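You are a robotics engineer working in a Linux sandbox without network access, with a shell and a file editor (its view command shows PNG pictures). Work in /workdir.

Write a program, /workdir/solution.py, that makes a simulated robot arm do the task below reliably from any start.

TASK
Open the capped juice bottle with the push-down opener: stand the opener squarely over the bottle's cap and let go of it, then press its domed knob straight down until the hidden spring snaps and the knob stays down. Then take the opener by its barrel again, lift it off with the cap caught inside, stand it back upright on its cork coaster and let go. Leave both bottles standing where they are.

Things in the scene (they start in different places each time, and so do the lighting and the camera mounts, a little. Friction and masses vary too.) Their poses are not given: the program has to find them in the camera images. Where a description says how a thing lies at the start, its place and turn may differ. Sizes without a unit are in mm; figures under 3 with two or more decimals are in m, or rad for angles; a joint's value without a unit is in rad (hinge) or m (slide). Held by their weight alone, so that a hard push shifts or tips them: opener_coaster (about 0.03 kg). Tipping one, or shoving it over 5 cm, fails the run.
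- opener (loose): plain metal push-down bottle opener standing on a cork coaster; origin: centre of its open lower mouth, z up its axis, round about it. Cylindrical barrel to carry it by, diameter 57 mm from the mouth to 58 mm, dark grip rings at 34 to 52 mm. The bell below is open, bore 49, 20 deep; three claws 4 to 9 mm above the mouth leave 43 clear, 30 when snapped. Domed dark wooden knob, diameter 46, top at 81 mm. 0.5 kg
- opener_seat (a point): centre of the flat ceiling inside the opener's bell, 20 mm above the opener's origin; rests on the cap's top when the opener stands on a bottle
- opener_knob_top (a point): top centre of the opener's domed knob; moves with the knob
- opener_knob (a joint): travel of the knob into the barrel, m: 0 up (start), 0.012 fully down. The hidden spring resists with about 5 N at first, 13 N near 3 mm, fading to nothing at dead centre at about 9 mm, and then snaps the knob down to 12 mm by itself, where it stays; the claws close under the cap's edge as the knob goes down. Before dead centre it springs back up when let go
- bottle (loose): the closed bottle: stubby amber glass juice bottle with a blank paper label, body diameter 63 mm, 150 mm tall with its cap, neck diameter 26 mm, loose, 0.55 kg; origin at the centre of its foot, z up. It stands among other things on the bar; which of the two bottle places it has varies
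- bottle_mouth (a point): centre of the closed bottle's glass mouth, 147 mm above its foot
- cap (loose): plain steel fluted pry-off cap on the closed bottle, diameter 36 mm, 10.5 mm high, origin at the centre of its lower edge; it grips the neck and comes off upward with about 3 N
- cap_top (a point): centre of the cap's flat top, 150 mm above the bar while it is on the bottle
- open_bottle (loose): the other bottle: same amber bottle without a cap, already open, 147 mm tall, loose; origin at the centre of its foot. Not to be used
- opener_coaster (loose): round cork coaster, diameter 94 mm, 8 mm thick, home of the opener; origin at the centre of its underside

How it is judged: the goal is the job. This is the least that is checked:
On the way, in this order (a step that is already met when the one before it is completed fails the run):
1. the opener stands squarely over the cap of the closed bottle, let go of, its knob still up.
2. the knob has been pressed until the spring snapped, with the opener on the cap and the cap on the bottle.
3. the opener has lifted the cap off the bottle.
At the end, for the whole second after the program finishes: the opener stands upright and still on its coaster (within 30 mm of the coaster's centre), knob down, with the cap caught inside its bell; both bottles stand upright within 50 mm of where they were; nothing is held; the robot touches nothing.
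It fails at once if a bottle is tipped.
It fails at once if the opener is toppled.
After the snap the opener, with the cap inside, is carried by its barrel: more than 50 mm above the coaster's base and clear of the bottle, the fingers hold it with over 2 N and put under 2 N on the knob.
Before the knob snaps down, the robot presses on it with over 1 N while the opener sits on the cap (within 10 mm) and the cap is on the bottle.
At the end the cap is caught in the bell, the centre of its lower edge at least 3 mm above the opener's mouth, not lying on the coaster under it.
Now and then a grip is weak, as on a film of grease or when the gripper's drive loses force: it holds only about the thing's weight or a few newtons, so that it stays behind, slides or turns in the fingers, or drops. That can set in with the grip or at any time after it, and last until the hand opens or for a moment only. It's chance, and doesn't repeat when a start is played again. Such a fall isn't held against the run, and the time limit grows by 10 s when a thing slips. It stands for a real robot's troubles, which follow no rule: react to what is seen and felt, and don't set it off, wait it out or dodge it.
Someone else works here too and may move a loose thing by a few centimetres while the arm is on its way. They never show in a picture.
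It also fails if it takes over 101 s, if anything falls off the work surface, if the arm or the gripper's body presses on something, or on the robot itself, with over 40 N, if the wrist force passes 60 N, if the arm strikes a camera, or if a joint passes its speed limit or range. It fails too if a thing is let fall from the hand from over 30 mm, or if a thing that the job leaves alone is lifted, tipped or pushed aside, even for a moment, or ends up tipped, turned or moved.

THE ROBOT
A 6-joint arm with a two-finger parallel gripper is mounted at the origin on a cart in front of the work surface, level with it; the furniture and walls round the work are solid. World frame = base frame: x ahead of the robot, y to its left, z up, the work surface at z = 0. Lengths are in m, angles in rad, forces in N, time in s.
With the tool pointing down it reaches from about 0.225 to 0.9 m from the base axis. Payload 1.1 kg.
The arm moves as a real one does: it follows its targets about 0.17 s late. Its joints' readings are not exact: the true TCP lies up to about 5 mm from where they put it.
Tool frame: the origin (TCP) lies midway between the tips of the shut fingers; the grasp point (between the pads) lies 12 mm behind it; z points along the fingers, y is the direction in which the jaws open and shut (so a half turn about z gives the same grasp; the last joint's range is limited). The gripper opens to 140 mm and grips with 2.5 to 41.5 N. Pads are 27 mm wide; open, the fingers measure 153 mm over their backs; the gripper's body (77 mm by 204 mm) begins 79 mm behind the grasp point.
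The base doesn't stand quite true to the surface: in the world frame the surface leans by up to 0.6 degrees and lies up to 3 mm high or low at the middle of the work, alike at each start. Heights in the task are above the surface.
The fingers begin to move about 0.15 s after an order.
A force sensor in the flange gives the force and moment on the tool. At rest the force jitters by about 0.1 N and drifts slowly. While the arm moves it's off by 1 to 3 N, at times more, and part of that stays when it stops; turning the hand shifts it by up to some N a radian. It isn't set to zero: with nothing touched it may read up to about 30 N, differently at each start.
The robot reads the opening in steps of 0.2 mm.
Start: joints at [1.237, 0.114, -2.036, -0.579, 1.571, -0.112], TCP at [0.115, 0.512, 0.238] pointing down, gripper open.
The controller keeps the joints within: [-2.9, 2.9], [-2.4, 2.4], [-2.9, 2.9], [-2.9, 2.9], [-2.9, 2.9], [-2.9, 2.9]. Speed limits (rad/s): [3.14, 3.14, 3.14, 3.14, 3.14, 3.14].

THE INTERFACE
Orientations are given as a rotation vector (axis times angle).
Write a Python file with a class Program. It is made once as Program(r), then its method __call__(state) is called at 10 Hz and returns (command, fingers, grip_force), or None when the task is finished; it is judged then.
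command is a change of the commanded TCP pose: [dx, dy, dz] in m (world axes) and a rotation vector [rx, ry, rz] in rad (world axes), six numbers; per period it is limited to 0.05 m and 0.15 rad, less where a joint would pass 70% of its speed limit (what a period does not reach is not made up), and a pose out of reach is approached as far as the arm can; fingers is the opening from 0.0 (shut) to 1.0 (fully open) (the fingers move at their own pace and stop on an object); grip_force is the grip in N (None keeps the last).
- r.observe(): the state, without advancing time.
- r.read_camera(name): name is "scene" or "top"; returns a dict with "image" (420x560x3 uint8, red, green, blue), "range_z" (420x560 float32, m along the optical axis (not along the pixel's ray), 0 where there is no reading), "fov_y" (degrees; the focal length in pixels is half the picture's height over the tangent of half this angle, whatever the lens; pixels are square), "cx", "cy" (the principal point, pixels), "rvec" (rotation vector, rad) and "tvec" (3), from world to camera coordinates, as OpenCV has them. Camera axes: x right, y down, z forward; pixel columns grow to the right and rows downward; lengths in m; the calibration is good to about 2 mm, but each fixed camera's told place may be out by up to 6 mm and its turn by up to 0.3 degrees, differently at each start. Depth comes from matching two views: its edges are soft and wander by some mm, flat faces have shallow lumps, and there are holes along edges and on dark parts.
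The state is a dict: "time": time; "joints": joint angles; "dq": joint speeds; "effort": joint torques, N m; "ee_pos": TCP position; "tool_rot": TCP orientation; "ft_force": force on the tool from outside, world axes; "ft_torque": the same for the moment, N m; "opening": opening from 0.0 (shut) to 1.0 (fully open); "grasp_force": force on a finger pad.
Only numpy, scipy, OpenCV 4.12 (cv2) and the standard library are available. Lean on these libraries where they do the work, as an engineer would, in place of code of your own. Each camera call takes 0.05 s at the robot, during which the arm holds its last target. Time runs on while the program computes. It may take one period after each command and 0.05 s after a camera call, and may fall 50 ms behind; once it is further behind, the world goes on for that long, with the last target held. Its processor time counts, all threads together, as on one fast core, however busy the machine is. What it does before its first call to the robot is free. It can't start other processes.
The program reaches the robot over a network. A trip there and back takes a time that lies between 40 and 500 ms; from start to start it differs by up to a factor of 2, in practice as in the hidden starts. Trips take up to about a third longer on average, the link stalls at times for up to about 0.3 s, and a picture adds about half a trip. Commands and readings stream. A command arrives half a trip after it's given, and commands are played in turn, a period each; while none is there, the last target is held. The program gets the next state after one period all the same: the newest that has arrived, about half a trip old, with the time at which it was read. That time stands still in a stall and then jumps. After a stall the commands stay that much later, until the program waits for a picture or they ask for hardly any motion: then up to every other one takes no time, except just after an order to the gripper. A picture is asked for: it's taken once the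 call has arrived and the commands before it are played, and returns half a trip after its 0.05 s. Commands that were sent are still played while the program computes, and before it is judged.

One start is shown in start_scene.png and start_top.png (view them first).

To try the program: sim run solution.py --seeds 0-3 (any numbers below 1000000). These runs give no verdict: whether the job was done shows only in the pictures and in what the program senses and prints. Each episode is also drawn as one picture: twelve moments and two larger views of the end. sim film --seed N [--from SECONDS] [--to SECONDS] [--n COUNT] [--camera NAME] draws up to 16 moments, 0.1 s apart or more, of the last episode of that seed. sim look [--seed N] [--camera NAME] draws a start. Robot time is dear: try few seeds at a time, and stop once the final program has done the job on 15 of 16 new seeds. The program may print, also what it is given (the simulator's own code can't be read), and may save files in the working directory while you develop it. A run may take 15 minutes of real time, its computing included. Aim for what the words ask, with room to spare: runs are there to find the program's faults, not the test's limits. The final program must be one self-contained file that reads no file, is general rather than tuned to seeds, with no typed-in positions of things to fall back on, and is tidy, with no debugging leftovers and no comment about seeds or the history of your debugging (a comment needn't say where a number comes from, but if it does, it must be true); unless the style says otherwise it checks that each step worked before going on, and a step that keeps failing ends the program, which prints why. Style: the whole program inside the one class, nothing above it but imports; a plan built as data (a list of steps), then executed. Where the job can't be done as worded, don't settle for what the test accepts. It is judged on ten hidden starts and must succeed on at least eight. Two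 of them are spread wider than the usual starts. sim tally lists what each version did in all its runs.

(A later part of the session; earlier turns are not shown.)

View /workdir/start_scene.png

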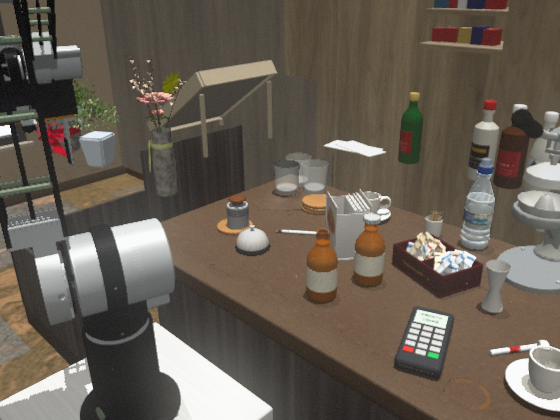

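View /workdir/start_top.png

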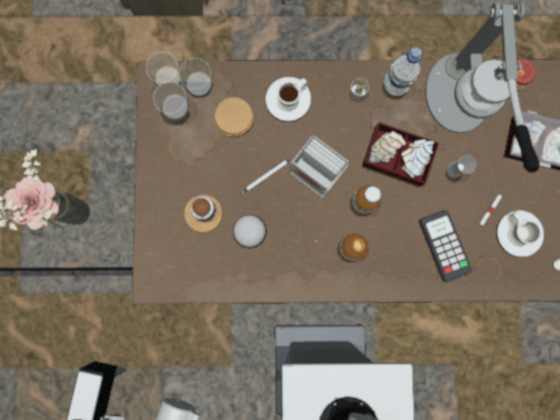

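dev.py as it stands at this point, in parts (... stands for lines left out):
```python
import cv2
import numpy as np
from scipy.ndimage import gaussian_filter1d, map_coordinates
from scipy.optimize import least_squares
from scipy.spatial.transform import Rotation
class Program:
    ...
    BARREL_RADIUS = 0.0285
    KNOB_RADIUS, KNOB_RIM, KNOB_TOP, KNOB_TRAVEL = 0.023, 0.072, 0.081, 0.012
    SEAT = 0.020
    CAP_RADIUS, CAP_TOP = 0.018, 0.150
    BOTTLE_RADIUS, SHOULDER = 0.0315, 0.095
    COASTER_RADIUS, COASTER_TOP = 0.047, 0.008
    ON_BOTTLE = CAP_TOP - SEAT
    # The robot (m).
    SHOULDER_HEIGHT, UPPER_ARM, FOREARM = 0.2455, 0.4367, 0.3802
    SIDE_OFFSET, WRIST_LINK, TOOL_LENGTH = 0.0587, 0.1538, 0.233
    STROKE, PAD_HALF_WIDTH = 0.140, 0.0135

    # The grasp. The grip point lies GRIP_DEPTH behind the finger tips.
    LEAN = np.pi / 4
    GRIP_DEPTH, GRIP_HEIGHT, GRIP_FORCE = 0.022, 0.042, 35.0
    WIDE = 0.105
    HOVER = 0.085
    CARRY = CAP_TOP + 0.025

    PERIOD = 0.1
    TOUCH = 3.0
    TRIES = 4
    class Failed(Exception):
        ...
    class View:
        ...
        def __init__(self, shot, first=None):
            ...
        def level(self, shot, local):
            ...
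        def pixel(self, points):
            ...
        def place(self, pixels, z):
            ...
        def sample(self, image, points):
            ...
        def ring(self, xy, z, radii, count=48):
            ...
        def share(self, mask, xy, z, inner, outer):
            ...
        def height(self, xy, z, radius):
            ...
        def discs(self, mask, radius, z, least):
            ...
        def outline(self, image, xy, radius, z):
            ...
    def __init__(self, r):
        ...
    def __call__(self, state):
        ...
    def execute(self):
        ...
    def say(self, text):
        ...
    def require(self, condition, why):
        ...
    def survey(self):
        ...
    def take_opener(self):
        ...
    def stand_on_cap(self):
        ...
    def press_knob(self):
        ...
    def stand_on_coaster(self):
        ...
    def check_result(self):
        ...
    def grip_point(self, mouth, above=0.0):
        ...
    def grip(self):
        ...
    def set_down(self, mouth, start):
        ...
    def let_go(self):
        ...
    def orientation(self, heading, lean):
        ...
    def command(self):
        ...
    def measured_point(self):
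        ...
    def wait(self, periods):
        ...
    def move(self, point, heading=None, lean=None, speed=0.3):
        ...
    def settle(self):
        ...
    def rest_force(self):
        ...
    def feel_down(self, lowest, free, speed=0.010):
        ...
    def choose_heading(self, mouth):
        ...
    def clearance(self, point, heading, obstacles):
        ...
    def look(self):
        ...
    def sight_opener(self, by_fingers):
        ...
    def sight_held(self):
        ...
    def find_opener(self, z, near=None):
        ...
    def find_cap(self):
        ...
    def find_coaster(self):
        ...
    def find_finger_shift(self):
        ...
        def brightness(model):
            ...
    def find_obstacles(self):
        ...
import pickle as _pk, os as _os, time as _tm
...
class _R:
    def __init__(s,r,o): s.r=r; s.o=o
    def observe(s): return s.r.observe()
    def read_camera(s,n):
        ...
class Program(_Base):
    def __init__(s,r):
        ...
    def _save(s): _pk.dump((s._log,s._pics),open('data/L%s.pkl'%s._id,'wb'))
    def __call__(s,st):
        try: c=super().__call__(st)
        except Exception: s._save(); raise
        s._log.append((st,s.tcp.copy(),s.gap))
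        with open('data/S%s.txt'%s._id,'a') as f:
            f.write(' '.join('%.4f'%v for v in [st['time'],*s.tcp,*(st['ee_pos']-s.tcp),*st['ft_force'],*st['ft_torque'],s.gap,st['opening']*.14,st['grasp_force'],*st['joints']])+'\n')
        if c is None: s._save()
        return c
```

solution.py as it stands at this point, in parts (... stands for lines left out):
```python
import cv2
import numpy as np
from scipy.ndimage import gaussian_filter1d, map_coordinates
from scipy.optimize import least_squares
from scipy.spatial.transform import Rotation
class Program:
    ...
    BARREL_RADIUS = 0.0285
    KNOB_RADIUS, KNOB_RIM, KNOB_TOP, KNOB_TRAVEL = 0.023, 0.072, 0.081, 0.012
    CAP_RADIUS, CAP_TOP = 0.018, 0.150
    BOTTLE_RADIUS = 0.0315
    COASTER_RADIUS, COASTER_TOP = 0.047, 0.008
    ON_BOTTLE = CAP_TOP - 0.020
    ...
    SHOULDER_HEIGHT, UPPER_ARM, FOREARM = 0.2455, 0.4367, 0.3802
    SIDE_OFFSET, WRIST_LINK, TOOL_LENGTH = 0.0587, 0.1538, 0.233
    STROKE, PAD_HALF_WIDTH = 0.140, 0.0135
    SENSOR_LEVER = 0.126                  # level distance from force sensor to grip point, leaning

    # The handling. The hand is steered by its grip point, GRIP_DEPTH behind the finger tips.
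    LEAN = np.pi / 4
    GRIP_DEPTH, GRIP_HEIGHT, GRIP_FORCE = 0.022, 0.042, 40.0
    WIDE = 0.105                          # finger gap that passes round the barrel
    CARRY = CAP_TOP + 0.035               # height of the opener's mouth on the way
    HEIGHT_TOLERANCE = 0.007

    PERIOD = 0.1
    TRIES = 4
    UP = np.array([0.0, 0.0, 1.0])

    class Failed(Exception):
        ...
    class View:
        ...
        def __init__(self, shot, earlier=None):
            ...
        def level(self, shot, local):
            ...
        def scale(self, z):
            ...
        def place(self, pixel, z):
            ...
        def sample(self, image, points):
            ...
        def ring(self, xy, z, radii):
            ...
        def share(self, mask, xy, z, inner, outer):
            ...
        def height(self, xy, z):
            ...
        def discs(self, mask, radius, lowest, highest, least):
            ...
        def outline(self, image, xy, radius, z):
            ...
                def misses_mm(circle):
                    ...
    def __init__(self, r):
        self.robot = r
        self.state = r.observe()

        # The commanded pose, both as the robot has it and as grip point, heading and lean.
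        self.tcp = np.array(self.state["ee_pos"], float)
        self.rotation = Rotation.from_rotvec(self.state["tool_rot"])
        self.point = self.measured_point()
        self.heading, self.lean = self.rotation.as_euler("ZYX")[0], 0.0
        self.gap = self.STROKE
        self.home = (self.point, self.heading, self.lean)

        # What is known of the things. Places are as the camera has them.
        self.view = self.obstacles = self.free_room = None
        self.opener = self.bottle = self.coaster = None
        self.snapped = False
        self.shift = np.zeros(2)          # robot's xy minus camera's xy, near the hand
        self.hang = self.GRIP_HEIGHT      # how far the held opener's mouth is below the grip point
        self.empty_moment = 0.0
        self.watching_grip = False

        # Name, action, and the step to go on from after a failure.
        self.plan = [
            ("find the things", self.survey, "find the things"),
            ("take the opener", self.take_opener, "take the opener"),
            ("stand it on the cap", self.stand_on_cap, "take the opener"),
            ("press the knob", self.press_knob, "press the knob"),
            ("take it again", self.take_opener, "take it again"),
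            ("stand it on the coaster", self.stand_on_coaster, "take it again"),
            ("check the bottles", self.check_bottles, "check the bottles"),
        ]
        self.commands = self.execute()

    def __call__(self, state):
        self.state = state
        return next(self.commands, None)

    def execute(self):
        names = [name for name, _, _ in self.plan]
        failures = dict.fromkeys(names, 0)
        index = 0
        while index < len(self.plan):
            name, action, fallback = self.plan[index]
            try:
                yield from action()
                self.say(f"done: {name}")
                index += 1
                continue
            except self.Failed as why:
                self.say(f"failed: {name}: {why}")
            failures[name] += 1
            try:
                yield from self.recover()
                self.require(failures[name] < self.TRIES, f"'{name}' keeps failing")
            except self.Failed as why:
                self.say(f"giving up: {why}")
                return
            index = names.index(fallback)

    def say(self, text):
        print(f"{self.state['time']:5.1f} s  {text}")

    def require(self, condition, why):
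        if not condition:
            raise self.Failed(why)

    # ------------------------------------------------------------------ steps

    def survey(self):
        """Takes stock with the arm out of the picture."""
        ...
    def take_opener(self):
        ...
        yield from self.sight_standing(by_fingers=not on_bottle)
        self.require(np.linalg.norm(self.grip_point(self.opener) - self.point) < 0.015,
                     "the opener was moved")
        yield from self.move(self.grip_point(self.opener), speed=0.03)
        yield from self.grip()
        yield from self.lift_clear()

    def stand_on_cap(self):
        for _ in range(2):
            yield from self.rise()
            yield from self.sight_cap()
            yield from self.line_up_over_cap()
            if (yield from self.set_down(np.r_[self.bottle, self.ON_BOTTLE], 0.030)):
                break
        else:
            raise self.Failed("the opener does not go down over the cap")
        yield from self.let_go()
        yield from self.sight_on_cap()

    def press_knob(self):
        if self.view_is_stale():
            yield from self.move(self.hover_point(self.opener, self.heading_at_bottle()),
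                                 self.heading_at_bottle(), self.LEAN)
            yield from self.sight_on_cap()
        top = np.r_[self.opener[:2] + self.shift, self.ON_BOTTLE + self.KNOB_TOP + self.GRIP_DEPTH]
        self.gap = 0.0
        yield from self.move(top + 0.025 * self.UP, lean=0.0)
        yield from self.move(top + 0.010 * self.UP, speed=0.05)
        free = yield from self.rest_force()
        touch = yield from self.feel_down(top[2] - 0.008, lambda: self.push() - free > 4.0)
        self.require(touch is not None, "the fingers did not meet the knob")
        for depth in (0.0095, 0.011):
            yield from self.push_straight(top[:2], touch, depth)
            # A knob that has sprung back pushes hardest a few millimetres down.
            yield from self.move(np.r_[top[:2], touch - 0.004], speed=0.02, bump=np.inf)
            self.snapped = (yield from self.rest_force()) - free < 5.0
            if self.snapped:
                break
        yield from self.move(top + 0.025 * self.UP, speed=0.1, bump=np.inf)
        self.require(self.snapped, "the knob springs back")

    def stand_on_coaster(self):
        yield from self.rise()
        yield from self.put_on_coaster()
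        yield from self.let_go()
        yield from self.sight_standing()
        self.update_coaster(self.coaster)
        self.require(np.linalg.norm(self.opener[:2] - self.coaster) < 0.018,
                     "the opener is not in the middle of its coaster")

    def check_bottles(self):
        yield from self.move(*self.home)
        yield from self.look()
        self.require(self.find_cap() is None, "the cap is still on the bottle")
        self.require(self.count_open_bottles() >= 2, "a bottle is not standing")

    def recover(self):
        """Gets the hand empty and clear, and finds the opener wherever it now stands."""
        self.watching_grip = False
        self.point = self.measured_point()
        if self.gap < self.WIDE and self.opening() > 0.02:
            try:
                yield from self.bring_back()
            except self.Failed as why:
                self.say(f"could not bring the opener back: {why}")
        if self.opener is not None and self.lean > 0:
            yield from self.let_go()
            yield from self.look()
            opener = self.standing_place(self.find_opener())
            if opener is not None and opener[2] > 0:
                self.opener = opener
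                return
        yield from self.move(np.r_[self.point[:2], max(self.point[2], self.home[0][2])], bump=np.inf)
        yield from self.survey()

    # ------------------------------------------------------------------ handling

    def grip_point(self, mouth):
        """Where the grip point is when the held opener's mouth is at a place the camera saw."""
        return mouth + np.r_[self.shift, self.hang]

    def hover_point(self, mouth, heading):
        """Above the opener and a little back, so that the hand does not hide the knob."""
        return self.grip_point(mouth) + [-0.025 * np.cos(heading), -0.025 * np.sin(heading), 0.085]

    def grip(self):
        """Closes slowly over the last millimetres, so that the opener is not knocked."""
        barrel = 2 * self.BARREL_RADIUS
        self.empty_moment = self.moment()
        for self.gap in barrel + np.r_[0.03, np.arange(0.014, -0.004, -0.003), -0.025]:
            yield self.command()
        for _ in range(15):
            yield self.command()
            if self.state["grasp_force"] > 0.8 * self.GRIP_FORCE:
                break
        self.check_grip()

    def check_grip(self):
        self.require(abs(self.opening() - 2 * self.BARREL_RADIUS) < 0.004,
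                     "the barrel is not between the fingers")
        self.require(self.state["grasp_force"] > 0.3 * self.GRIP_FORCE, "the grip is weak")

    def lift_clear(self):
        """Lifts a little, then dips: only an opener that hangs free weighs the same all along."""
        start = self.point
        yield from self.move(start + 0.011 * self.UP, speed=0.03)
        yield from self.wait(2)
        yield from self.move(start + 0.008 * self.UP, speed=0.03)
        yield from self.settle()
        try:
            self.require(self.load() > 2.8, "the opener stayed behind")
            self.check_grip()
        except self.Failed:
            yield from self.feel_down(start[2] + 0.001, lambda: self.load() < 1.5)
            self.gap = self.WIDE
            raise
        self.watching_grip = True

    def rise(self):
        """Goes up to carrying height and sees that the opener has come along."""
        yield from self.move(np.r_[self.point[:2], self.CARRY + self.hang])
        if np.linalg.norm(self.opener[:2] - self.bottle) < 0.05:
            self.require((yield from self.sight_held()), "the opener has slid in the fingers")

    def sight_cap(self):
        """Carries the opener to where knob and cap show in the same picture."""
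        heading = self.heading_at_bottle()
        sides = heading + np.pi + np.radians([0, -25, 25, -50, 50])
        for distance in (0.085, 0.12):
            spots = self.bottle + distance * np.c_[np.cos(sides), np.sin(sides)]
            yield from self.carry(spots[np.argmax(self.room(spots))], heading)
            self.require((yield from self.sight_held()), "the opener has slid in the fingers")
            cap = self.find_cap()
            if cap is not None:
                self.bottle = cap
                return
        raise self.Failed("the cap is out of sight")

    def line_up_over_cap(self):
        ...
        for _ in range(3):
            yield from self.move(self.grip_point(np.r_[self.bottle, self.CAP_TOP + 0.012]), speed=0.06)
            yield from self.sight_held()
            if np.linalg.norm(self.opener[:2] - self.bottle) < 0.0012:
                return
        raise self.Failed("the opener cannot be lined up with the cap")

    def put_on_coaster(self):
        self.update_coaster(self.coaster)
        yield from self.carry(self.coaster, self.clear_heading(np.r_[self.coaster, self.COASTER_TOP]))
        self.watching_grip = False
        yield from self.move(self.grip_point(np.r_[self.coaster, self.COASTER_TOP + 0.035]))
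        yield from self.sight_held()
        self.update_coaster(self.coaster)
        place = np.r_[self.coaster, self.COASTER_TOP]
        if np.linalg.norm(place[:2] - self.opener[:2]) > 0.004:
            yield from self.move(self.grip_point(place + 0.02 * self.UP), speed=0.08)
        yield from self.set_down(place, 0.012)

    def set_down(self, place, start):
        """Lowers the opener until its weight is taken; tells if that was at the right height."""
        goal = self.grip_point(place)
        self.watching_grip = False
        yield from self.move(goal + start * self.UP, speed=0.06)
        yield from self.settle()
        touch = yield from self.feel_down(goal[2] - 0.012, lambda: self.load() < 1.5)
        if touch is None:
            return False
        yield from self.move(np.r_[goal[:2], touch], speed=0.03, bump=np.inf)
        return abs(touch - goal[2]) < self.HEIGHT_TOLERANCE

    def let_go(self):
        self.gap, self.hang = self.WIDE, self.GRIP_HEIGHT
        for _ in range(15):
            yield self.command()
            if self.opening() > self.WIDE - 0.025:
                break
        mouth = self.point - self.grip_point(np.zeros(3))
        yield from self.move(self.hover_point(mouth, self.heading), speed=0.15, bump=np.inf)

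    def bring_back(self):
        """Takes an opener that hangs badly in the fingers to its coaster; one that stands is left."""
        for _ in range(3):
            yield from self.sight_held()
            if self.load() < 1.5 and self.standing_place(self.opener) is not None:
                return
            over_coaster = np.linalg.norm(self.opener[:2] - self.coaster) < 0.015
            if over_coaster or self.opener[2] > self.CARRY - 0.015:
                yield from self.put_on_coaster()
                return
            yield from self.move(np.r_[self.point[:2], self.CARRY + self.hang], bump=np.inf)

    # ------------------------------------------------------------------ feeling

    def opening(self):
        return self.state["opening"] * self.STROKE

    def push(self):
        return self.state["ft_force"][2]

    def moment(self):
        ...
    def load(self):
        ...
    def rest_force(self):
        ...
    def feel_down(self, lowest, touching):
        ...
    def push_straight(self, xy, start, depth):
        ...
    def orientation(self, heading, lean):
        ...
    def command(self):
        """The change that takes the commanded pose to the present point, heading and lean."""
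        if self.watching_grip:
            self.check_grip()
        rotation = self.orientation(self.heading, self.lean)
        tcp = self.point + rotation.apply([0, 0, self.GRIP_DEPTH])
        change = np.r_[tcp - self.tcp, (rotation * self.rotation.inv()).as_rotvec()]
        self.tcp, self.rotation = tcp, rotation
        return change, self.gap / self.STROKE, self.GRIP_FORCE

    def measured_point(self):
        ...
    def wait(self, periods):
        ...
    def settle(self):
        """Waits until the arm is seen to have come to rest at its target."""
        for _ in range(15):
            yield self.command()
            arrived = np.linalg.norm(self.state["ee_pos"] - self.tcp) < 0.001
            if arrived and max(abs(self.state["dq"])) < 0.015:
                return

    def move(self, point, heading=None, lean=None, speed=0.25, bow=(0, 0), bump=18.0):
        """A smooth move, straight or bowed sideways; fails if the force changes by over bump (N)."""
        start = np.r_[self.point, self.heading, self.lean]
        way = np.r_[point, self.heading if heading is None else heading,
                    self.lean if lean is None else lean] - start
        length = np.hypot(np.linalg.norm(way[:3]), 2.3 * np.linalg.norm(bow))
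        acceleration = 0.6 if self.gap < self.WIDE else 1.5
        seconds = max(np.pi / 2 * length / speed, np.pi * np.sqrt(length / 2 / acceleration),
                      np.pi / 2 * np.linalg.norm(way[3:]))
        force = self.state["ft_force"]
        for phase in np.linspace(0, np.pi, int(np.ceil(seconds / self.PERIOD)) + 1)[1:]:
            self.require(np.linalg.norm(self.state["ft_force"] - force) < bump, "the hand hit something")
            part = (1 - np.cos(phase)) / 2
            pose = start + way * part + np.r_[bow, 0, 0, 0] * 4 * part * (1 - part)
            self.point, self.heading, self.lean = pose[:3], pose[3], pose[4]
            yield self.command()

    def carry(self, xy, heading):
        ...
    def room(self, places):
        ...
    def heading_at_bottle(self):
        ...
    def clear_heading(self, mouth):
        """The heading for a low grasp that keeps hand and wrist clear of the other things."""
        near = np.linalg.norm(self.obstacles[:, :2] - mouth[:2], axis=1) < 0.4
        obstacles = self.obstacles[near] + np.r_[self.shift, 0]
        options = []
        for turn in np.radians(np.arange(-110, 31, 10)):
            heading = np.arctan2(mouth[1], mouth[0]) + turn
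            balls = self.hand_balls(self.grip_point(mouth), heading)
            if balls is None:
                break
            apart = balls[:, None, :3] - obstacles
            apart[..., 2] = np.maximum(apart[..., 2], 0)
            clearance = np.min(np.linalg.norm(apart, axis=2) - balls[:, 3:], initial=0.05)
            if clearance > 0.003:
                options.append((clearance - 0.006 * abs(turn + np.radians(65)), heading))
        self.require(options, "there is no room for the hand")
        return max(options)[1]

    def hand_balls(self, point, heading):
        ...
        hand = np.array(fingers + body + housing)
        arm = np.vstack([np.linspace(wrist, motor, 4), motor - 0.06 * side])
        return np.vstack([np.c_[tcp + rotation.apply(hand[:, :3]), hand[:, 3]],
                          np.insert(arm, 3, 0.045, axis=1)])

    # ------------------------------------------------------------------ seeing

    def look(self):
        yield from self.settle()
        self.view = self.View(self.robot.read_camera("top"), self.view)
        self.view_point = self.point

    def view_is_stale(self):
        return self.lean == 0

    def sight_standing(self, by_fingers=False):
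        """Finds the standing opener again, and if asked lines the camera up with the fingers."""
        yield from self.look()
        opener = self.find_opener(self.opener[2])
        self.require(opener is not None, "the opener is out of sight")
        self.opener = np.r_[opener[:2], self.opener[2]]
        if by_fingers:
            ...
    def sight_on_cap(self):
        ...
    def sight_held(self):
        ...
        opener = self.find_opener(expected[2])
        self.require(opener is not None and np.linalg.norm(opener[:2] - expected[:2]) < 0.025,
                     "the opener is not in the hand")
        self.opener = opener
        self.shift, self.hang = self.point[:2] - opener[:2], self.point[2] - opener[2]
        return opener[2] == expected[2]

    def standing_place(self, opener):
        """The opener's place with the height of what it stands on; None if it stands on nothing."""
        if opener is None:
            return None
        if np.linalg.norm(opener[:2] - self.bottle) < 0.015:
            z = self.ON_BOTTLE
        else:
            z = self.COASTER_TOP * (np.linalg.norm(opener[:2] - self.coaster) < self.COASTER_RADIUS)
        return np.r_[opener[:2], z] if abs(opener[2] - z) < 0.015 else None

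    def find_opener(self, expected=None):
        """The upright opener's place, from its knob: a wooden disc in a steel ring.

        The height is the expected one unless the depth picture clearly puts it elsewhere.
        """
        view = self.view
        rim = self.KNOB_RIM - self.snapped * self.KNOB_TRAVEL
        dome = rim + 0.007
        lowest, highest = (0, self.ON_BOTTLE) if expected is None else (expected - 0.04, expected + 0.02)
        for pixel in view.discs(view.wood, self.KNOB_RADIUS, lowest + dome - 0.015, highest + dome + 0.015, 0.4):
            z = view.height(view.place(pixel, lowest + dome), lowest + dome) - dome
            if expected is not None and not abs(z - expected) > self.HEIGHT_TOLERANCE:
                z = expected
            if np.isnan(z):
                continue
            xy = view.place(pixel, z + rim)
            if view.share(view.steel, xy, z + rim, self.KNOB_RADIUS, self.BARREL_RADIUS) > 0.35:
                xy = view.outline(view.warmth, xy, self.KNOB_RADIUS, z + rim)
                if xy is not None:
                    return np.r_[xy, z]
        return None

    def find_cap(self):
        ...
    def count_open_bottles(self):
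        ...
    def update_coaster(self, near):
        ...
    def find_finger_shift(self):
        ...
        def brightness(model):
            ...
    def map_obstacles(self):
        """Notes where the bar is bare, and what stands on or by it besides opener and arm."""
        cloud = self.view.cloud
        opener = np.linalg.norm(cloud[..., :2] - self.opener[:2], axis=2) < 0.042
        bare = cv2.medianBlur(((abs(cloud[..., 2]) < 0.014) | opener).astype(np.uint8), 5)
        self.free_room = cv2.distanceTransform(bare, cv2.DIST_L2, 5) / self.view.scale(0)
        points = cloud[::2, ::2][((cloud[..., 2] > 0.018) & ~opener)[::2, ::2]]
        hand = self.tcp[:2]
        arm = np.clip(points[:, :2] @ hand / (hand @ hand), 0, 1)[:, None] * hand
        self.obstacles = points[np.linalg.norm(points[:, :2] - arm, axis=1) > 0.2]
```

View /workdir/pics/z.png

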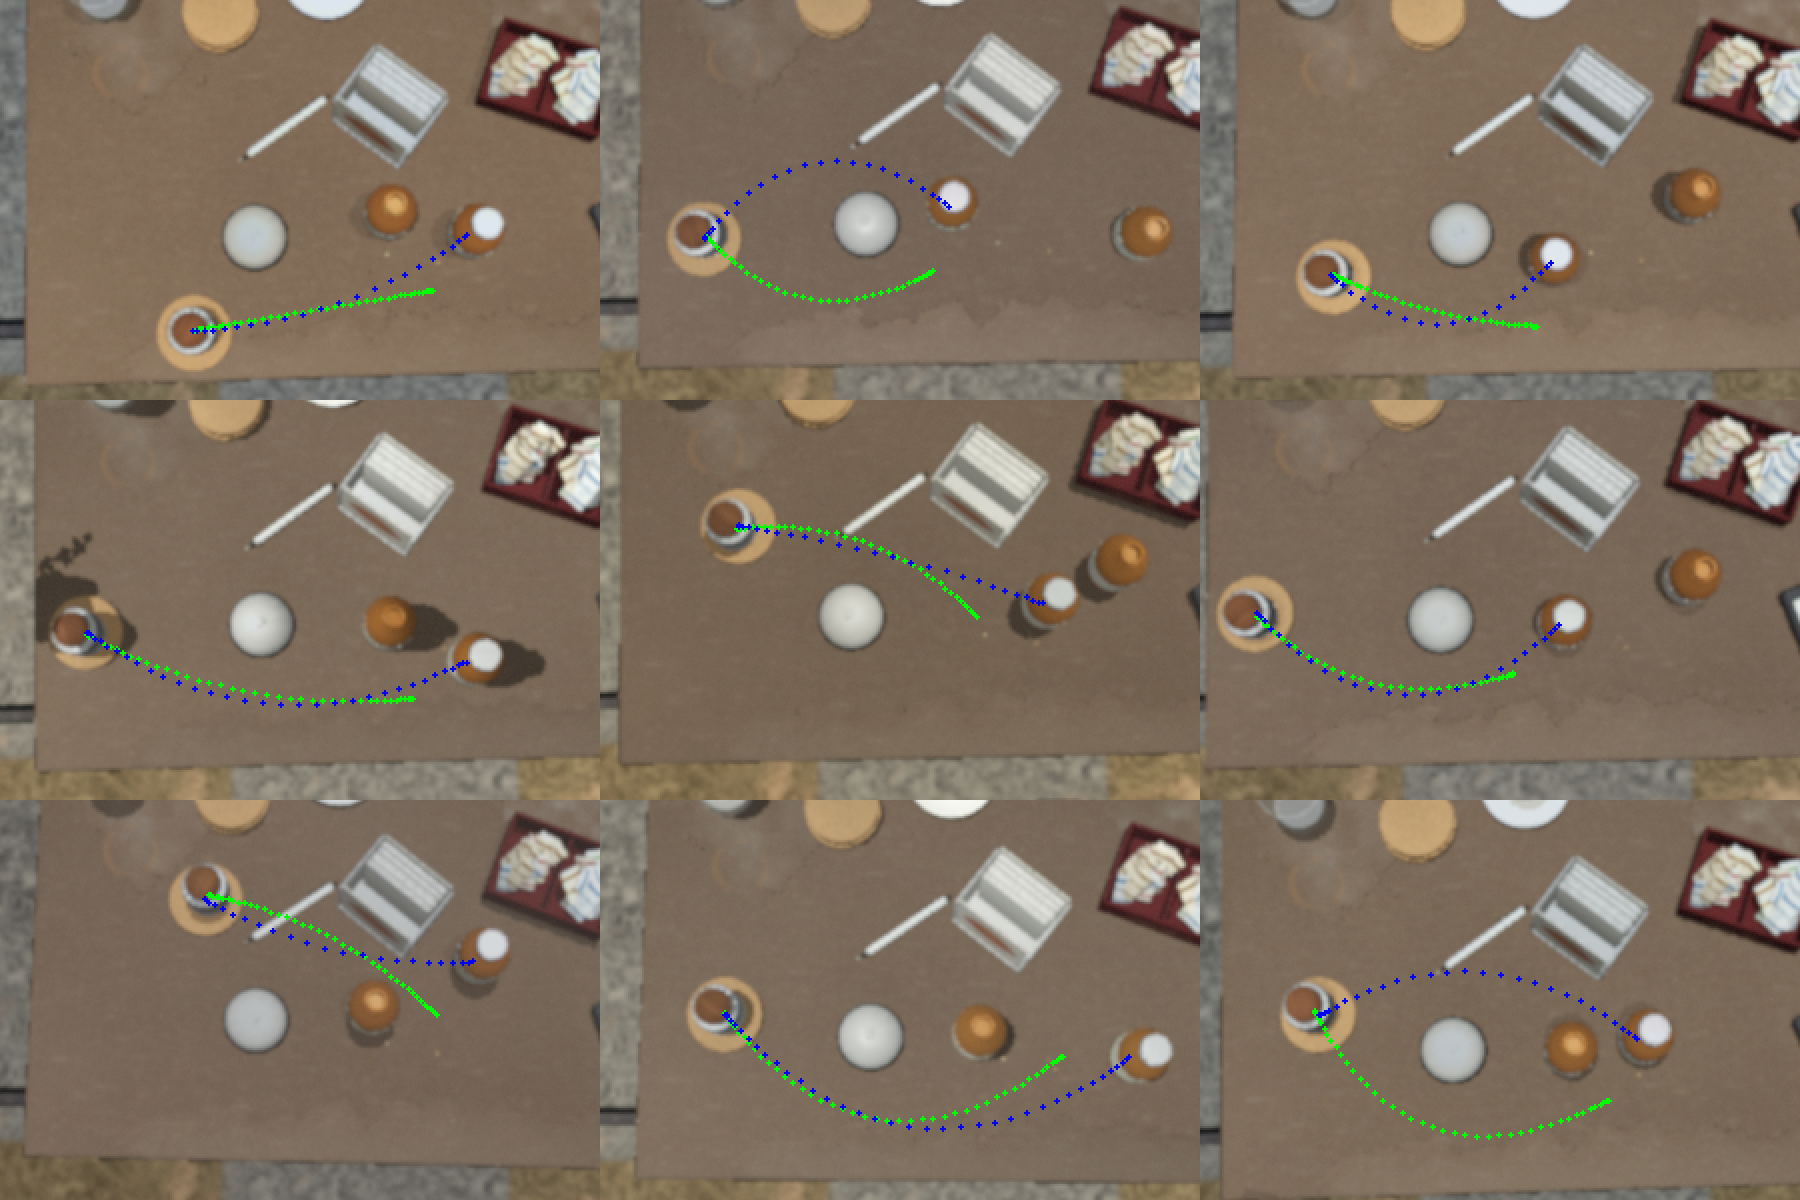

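```bash
cd /workdir; cat > ed.py <<'E'
import re
s=open('solution.py').read()
def rep(a,b):
    global s
    assert s.count(a)==1,(s.count(a),a)
    s=s.replace(a,b)
def method(name,body):
    global s
    m=re.search(r'    def %s\(.*?(?=\n    def |\n    # ----|\Z)'%name,s,re.S)
    s=s[:m.start()]+body.lstrip('\n')+s[m.end()+(0 if body else 1):]
E
cat > p1.py <<'E'
exec(open('ed.py').read())
rep("0.022, 0.042, 40.0","0.022, 0.042, 35.0")
rep("""    CARRY = CAP""","""    SQUEEZED = 0.032                      # finger gap asked for when gripping
    CARRY = CAP""")
rep("self.watching_grip = False\n\n        # Name, action, and the step to go on from after a failure.\n","self.held_opening = None          # the fingers' opening, watched while the opener is carried\n\n")
s=re.sub(r'(\("[a-z ]+", self\.\w+), "[a-z ]+"\),',r'\1),',s)
method('execute','''
    def execute(self):
        names = [name for name, _ in self.plan]
        failures = dict.fromkeys(names, 0)
        index = 0
        while index < len(self.plan):
            name, action = self.plan[index]
            try:
                yield from action()
                self.say(f"done: {name}")
                index += 1
                continue
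            except self.Failed as why:
                self.say(f"failed: {name}: {why}")
            failures[name] += 1
            try:
                yield from self.recover()
                self.require(failures[name] < self.TRIES, f"'{name}' keeps failing")
            except self.Failed as why:
                self.say(f"giving up: {why}")
                return
            index = names.index(self.step_to_resume())

    def step_to_resume(self):
        if self.snapped:
            return "check the bottles" if self.is_on_coaster() else "take it again"
        return "press the knob" if self.is_on_cap() else "take the opener"
''')
method('stand_on_cap','''
    def stand_on_cap(self):
        for _ in range(2):
            yield from self.rise()
            yield from self.sight_cap()
            yield from self.line_up_over_cap()
            if (yield from self.set_down(np.r_[self.bottle, self.ON_BOTTLE], 0.030)):
                break
        else:
            raise self.Failed("the opener does not go down over the cap")
        yield from self.let_go()
        yield from self.sight_standing()
        self.require(self.is_on_cap(), "the opener does not stand squarely on the cap")
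''')
rep('''        if self.view_is_stale():
            yield from self.move(self.hover_point(self.opener, self.heading_at_bottle()),
                                 self.heading_at_bottle(), self.LEAN)
            yield from self.sight_on_cap()
''','')
rep("yield from self.move(top + 0.025 * self.UP, lean=0.0)","yield from self.move(top + 0.025 * self.UP, self.heading_at_bottle(), lean=0.0)")
rep('''        self.require(np.linalg.norm(self.opener[:2] - self.coaster) < 0.018,
                     "the opener is not in the middle of its coaster")''','''        self.require(self.is_on_coaster(), "the opener is not in the middle of its coaster")''')
method('recover','''
    def recover(self):
        """Gets the hand empty and clear, and finds the opener wherever it now stands."""
        yield from self.stop()
        if self.gap == self.SQUEEZED:
            try:
                yield from self.bring_back()
            except self.Failed as why:
                self.say(f"could not bring the opener back: {why}")
                yield from self.stop()
        if self.lean == self.LEAN:
            yield from self.let_go()
            yield from self.look()
            opener = self.standing_place(self.find_opener())
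            if opener is not None and opener[2] > 0:
                self.opener = opener
                return
        yield from self.move(np.r_[self.point[:2], max(self.point[2], self.home[0][2])])
        yield from self.survey()
''')
method('grip','''
    def grip(self):
        """Closes slowly over the last millimetres, so that the opener is not knocked."""
        self.empty_moment = self.moment()
        for self.gap in 2 * self.BARREL_RADIUS + np.r_[0.03, np.arange(0.014, -0.004, -0.003)]:
            yield self.command()
        self.gap = self.SQUEEZED
        for _ in range(15):
            yield self.command()
            if self.state["grasp_force"] > 0.8 * self.GRIP_FORCE:
                break
        self.check_grip()
''')
rep("        self.watching_grip = True\n","        self.held_opening = self.opening()\n")
rep('''            self.require((yield from self.sight_held()), "the opener has slid in the fingers")
            cap =''','''            self.require((yield from self.sight_held()), "the opener has slid in the fingers")
            self.check_grip()
            cap =''')
method('put_on_coaster','''
    def put_on_coaster(self):
        self.update_coaster(self.coaster)
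        place = np.r_[self.coaster, self.COASTER_TOP]
        yield from self.carry(self.coaster, self.clear_heading(place))
        yield from self.move(self.grip_point(place + 0.055 * self.UP))
        yield from self.sight_held()
        self.update_coaster(self.coaster)
        yield from self.set_down(np.r_[self.coaster, self.COASTER_TOP], 0.012)
''')
method('set_down','''
    def set_down(self, place, start):
        """Lowers the opener until its weight is taken; tells if it then stands at that height."""
        goal = self.grip_point(place)
        yield from self.move(goal + start * self.UP, speed=0.06)
        yield from self.settle()
        touch = yield from self.feel_down(goal[2] - 0.012, lambda: self.load() < 1.5)
        self.require(touch is not None, "the opener has met nothing")
        yield from self.move(np.r_[goal[:2], touch], speed=0.03)
        if abs(touch - goal[2]) > self.HEIGHT_TOLERANCE:
            # It has either slid down in the fingers or landed on an edge.
            yield from self.sight_held()
            if abs(self.opener[2] - place[2]) > self.HEIGHT_TOLERANCE:
                return False
        self.opener = place
        return True
''')
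rep("self.gap, self.hang = self.WIDE, self.GRIP_HEIGHT","self.gap, self.hang, self.held_opening = self.WIDE, self.GRIP_HEIGHT, None")
method('bring_back','''
    def bring_back(self):
        """Takes an opener that hangs badly in the fingers to its coaster; one that stands is left."""
        self.require(self.opening() > self.SQUEEZED + 0.006, "the hand is empty")
        self.held_opening = self.opening()
        for _ in range(3):
            yield from self.sight_held()
            place = self.standing_place(self.opener)
            if place is not None and self.opener[2] - place[2] < self.HEIGHT_TOLERANCE:
                return
            over_coaster = np.linalg.norm(self.opener[:2] - self.coaster) < 0.015
            if over_coaster or self.opener[2] > self.CARRY - 0.015:
                yield from self.put_on_coaster()
                return
            yield from self.move(np.r_[self.point[:2], self.CARRY + self.hang])
''')
rep('''        if self.watching_grip:
            self.check_grip()
''','''        if self.held_opening is not None:
            self.require(abs(self.opening() - self.held_opening) < 0.004, "the opener has slipped")
''')
s=s.replace(", bump=np.inf","")
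rep(", bump=18.0","")
rep('''bowed sideways; fails if the force changes by over bump (N)."""''','''bowed sideways, that fails if the hand meets something."""''')
rep('- force) < bump,','- force) < 25.0,')
rep('''    def move(self''','''    def stop(self):
        """Ends whatever motion was under way and takes the load off the hand."""
        self.held_opening = None
        yield from self.settle()
        for self.point in np.linspace(self.point, self.measured_point(), 3):
            yield self.command()

    def move(self''')
rep("initial=0.05","initial=0.03")
method('look','''
    def look(self):
        yield from self.settle()
        if np.linalg.norm(self.state["ee_pos"] - self.tcp) > 0.004:
            # The controller has cut a command short, and does not make that up by itself.
            self.tcp = np.array(self.state["ee_pos"], float)
            self.rotation = Rotation.from_rotvec(self.state["tool_rot"])
            yield from self.settle()
        self.view = self.View(self.robot.read_camera("top"), self.view)
''')
method('view_is_stale','')
method('sight_on_cap','')
rep('''    def standing_place(''','''    def is_on_cap(self):
        return self.opener[2] == self.ON_BOTTLE and np.linalg.norm(self.opener[:2] - self.bottle) < 0.005

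    def is_on_coaster(self):
        return np.linalg.norm(self.opener[:2] - self.coaster) < 0.018

    def standing_place(''')
rep("(expected - 0.04, expected + 0.02)","(expected - 0.05, expected + 0.01)")
rep("bare = cv2.medianBlur(((abs(cloud[..., 2]) < 0.014) | opener).astype(np.uint8), 5)","bare = ((abs(cloud[..., 2]) < 0.014) & ~self.view.steel) | opener\n        bare = cv2.medianBlur(bare.astype(np.uint8), 3)")
rep("axis=2) < 0.042","axis=2) < 0.046")
open('solution.py','w').write(s)
E
python3 p1.py; python3 t1.py | grep pkl
cat > mk.sh <<'E'
#!/bin/bash
# builds dev.py = solution + logging (+ optional fault file)
cp solution.py dev.py
cat >> dev.py <<'F'

import pickle as _pk, os as _os
_Base=Program
class _R:
    def __init__(s,r,o): s.r=r; s.o=o
    def observe(s): return s.r.observe()
    def read_camera(s,n):
        c=s.r.read_camera(n); s.o._pics.append((s.o.state,n,c,s.o.point.copy(),s.o.heading,s.o.lean,s.o.snapped)); return c
class Program(_Base):
    def __init__(s,r):
        s._pics=[];s._log=[];s._id=_os.urandom(3).hex();print('LOG',s._id)
        super().__init__(_R(r,s)); s._n=0; s._notes=[]
    def _save(s): _pk.dump((s._log,s._pics),open('data/M%s.pkl'%s._id,'wb')); print(' '.join(s._notes))
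    def _fault(s,c): return c
    def feel_down(s,lowest,t):
        z=yield from super().feel_down(lowest,t)
        s._notes.append('touch%s'%(None if z is None else round((z-lowest)*1000,1))); return z
    def sight_standing(s,by_fingers=False):
        o=s.opener.copy(); yield from super().sight_standing(by_fingers)
        s._notes.append('mv%.1f'%(1000*np.linalg.norm(o-s.opener))+(str((s.shift*1000).round(1)) if by_fingers else ''))
    def sight_held(s):
        k=yield from super().sight_held(); s._notes.append('H%s%s'%((s.shift*1000).round(1),'' if k else 'HANG%.0f'%(s.hang*1000))); return k
    def sight_cap(s):
        o=s.bottle.copy(); yield from super().sight_cap(); s._notes.append('capmv%.1f'%(1000*np.linalg.norm(o-s.bottle)))
    def __call__(s,st):
        try: c=super().__call__(st)
        except Exception: s._save(); raise
        s._log.append((st,s.tcp.copy(),s.gap))
        with open('data/S%s.txt'%s._id,'a') as f:
            f.write(' '.join('%.4f'%v for v in [st['time'],*s.tcp,*(st['ee_pos']-s.tcp),*st['ft_force'],*st['ft_torque'],s.gap,st['opening']*.14,st['grasp_force'],*st['joints']])+'\n')
        if c is None: s._save(); return None
        return s._fault(c)
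F
[ -n "$1" ] && cat $1 >> dev.py; true
E
./mk.sh; sim run dev.py --seeds 10-13
```

```text
data/L28881a.pkl [0.3629 0.3149 0.008 ] [ 0.4749 -0.0359] [0.361 0.319] -29.0 0.081 0.015
data/L2c6b42.pkl [0.4679 0.4394 0.008 ] [0.4994 0.126 ] [0.464 0.441] -27.0 0.065 0.025
data/L40b163.pkl [0.43   0.4043 0.008 ] [0.4411 0.1227] [0.428 0.404] -27.0 0.065 0.023
data/L4da6d5.pkl [0.4789 0.4679 0.008 ] [ 0.4295 -0.0204] [0.481 0.466] -26.0 0.061 0.024
data/L519968.pkl [0.5896 0.3921 0.008 ] [0.4872 0.0043] [0.594 0.388] 4.0 0.066 0.031
data/La314eb.pkl [0.4892 0.4689 0.008 ] [0.4738 0.0901] [0.493 0.469] -16.0 0.065 0.024
data/La8af3b.pkl [0.6426 0.3041 0.008 ] [ 0.5628 -0.0422] [0.637 0.308] -45.0 0.068 0.03
data/La90835.pkl [0.5141 0.4264 0.008 ] [ 0.4589 -0.0878] [0.512 0.424] -30.0 0.067 0.026
data/Lc501b2.pkl [0.529  0.4138 0.008 ] [0.4791 0.0077] [0.523 0.408] -32.0 0.063 0.03
seed 10: ran (59.73 s, 0.1 s of it while the program computed)
  peaks (forces smoothed over 0.04 s; joint_speed as a share of its limit): {'wrist_N': 10.94, 'joint_speed': 0.3}
  printed:
    LOG 30694a
      0.0 s  done: find the things
     10.9 s  done: take the opener
     25.1 s  done: stand it on the cap
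     32.9 s  done: press the knob
     40.1 s  done: take it again
     53.1 s  done: stand it on the coaster
     58.0 s  done: check the bottles
    mv0.0[ 2. -4.] mv0.1[ 2.9 -4. ] H[ 0.6 -7.3] capmv0.1 H[ 0.3 -7.3] touch12.2 mv0.2 touch9.4 mv0.7 mv0.0 H[ 0.2 -7.6] H[ 2.4 -5. ] touch12.3 mv0.5
seed 11: ran (54.74 s, 0.08 s of it while the program computed)
  peaks (forces smoothed over 0.04 s; joint_speed as a share of its limit): {'wrist_N': 11.1, 'joint_speed': 0.3}
  printed:
    LOG 43e878
      0.0 s  done: find the things
      9.8 s  done: take the opener
     23.5 s  done: stand it on the cap
     30.5 s  done: press the knob
     37.2 s  done: take it again
     49.3 s  done: stand it on the coaster
     53.1 s  done: check the bottles
    mv0.3[10.  -0.9] mv0.1[11.  -1.1] H[ 8.1 -1.5] capmv0.0 H[ 7.6 -1.7] touch12.2 mv1.0 touch9.0 mv0.3 mv0.1 H[ 7.8 -1.8] H[11.  -1.2] touch12.4 mv0.8
seed 12: stopped at 101.01 s: out of time (101.01 s, 0.08 s of it while the program computed)
  peaks (forces smoothed over 0.04 s; joint_speed as a share of its limit): {'wrist_N': 9.38, 'joint_speed': 0.23}
  printed:
    LOG 32d8c3
      0.0 s  done: find the things
      9.7 s  done: take the opener
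     23.2 s  failed: stand it on the cap: the opener does not go down over the cap
     41.4 s  done: take the opener
     55.2 s  failed: stand it on the cap: the opener does not go down over the cap
     73.4 s  done: take the opener
     87.2 s  failed: stand it on the cap: the opener does not go down over the cap
seed 13: ran (55.42 s, 0.09 s of it while the program computed)
  peaks (forces smoothed over 0.04 s; joint_speed as a share of its limit): {'wrist_N': 12.19, 'joint_speed': 0.3}
  printed:
    LOG e744ef
      0.0 s  done: find the things
     10.0 s  done: take the opener
     24.1 s  done: stand it on the cap
     31.6 s  done: press the knob
     38.6 s  done: take it again
     49.7 s  done: stand it on the coaster
     53.7 s  done: check the bottles
    mv0.8[-2.3 -3. ] mv0.0[-1.5 -3.5] H[-3.3 -4.7] capmv0.1 H[-3.1 -4.9] touch12.0 mv0.1 touch9.0 mv0.3 mv0.0 H[-3.2 -4.8] H[-1.6 -3.6] touch12.4 mv1.0
seed 10 drawn, picture: /workdir/pics/film_23_10.png
seed 11 drawn, picture: /workdir/pics/film_23_11.png
seed 12 drawn, picture: /workdir/pics/film_23_12.png
seed 13 drawn, picture: /workdir/pics/film_23_13.png
4 run
```

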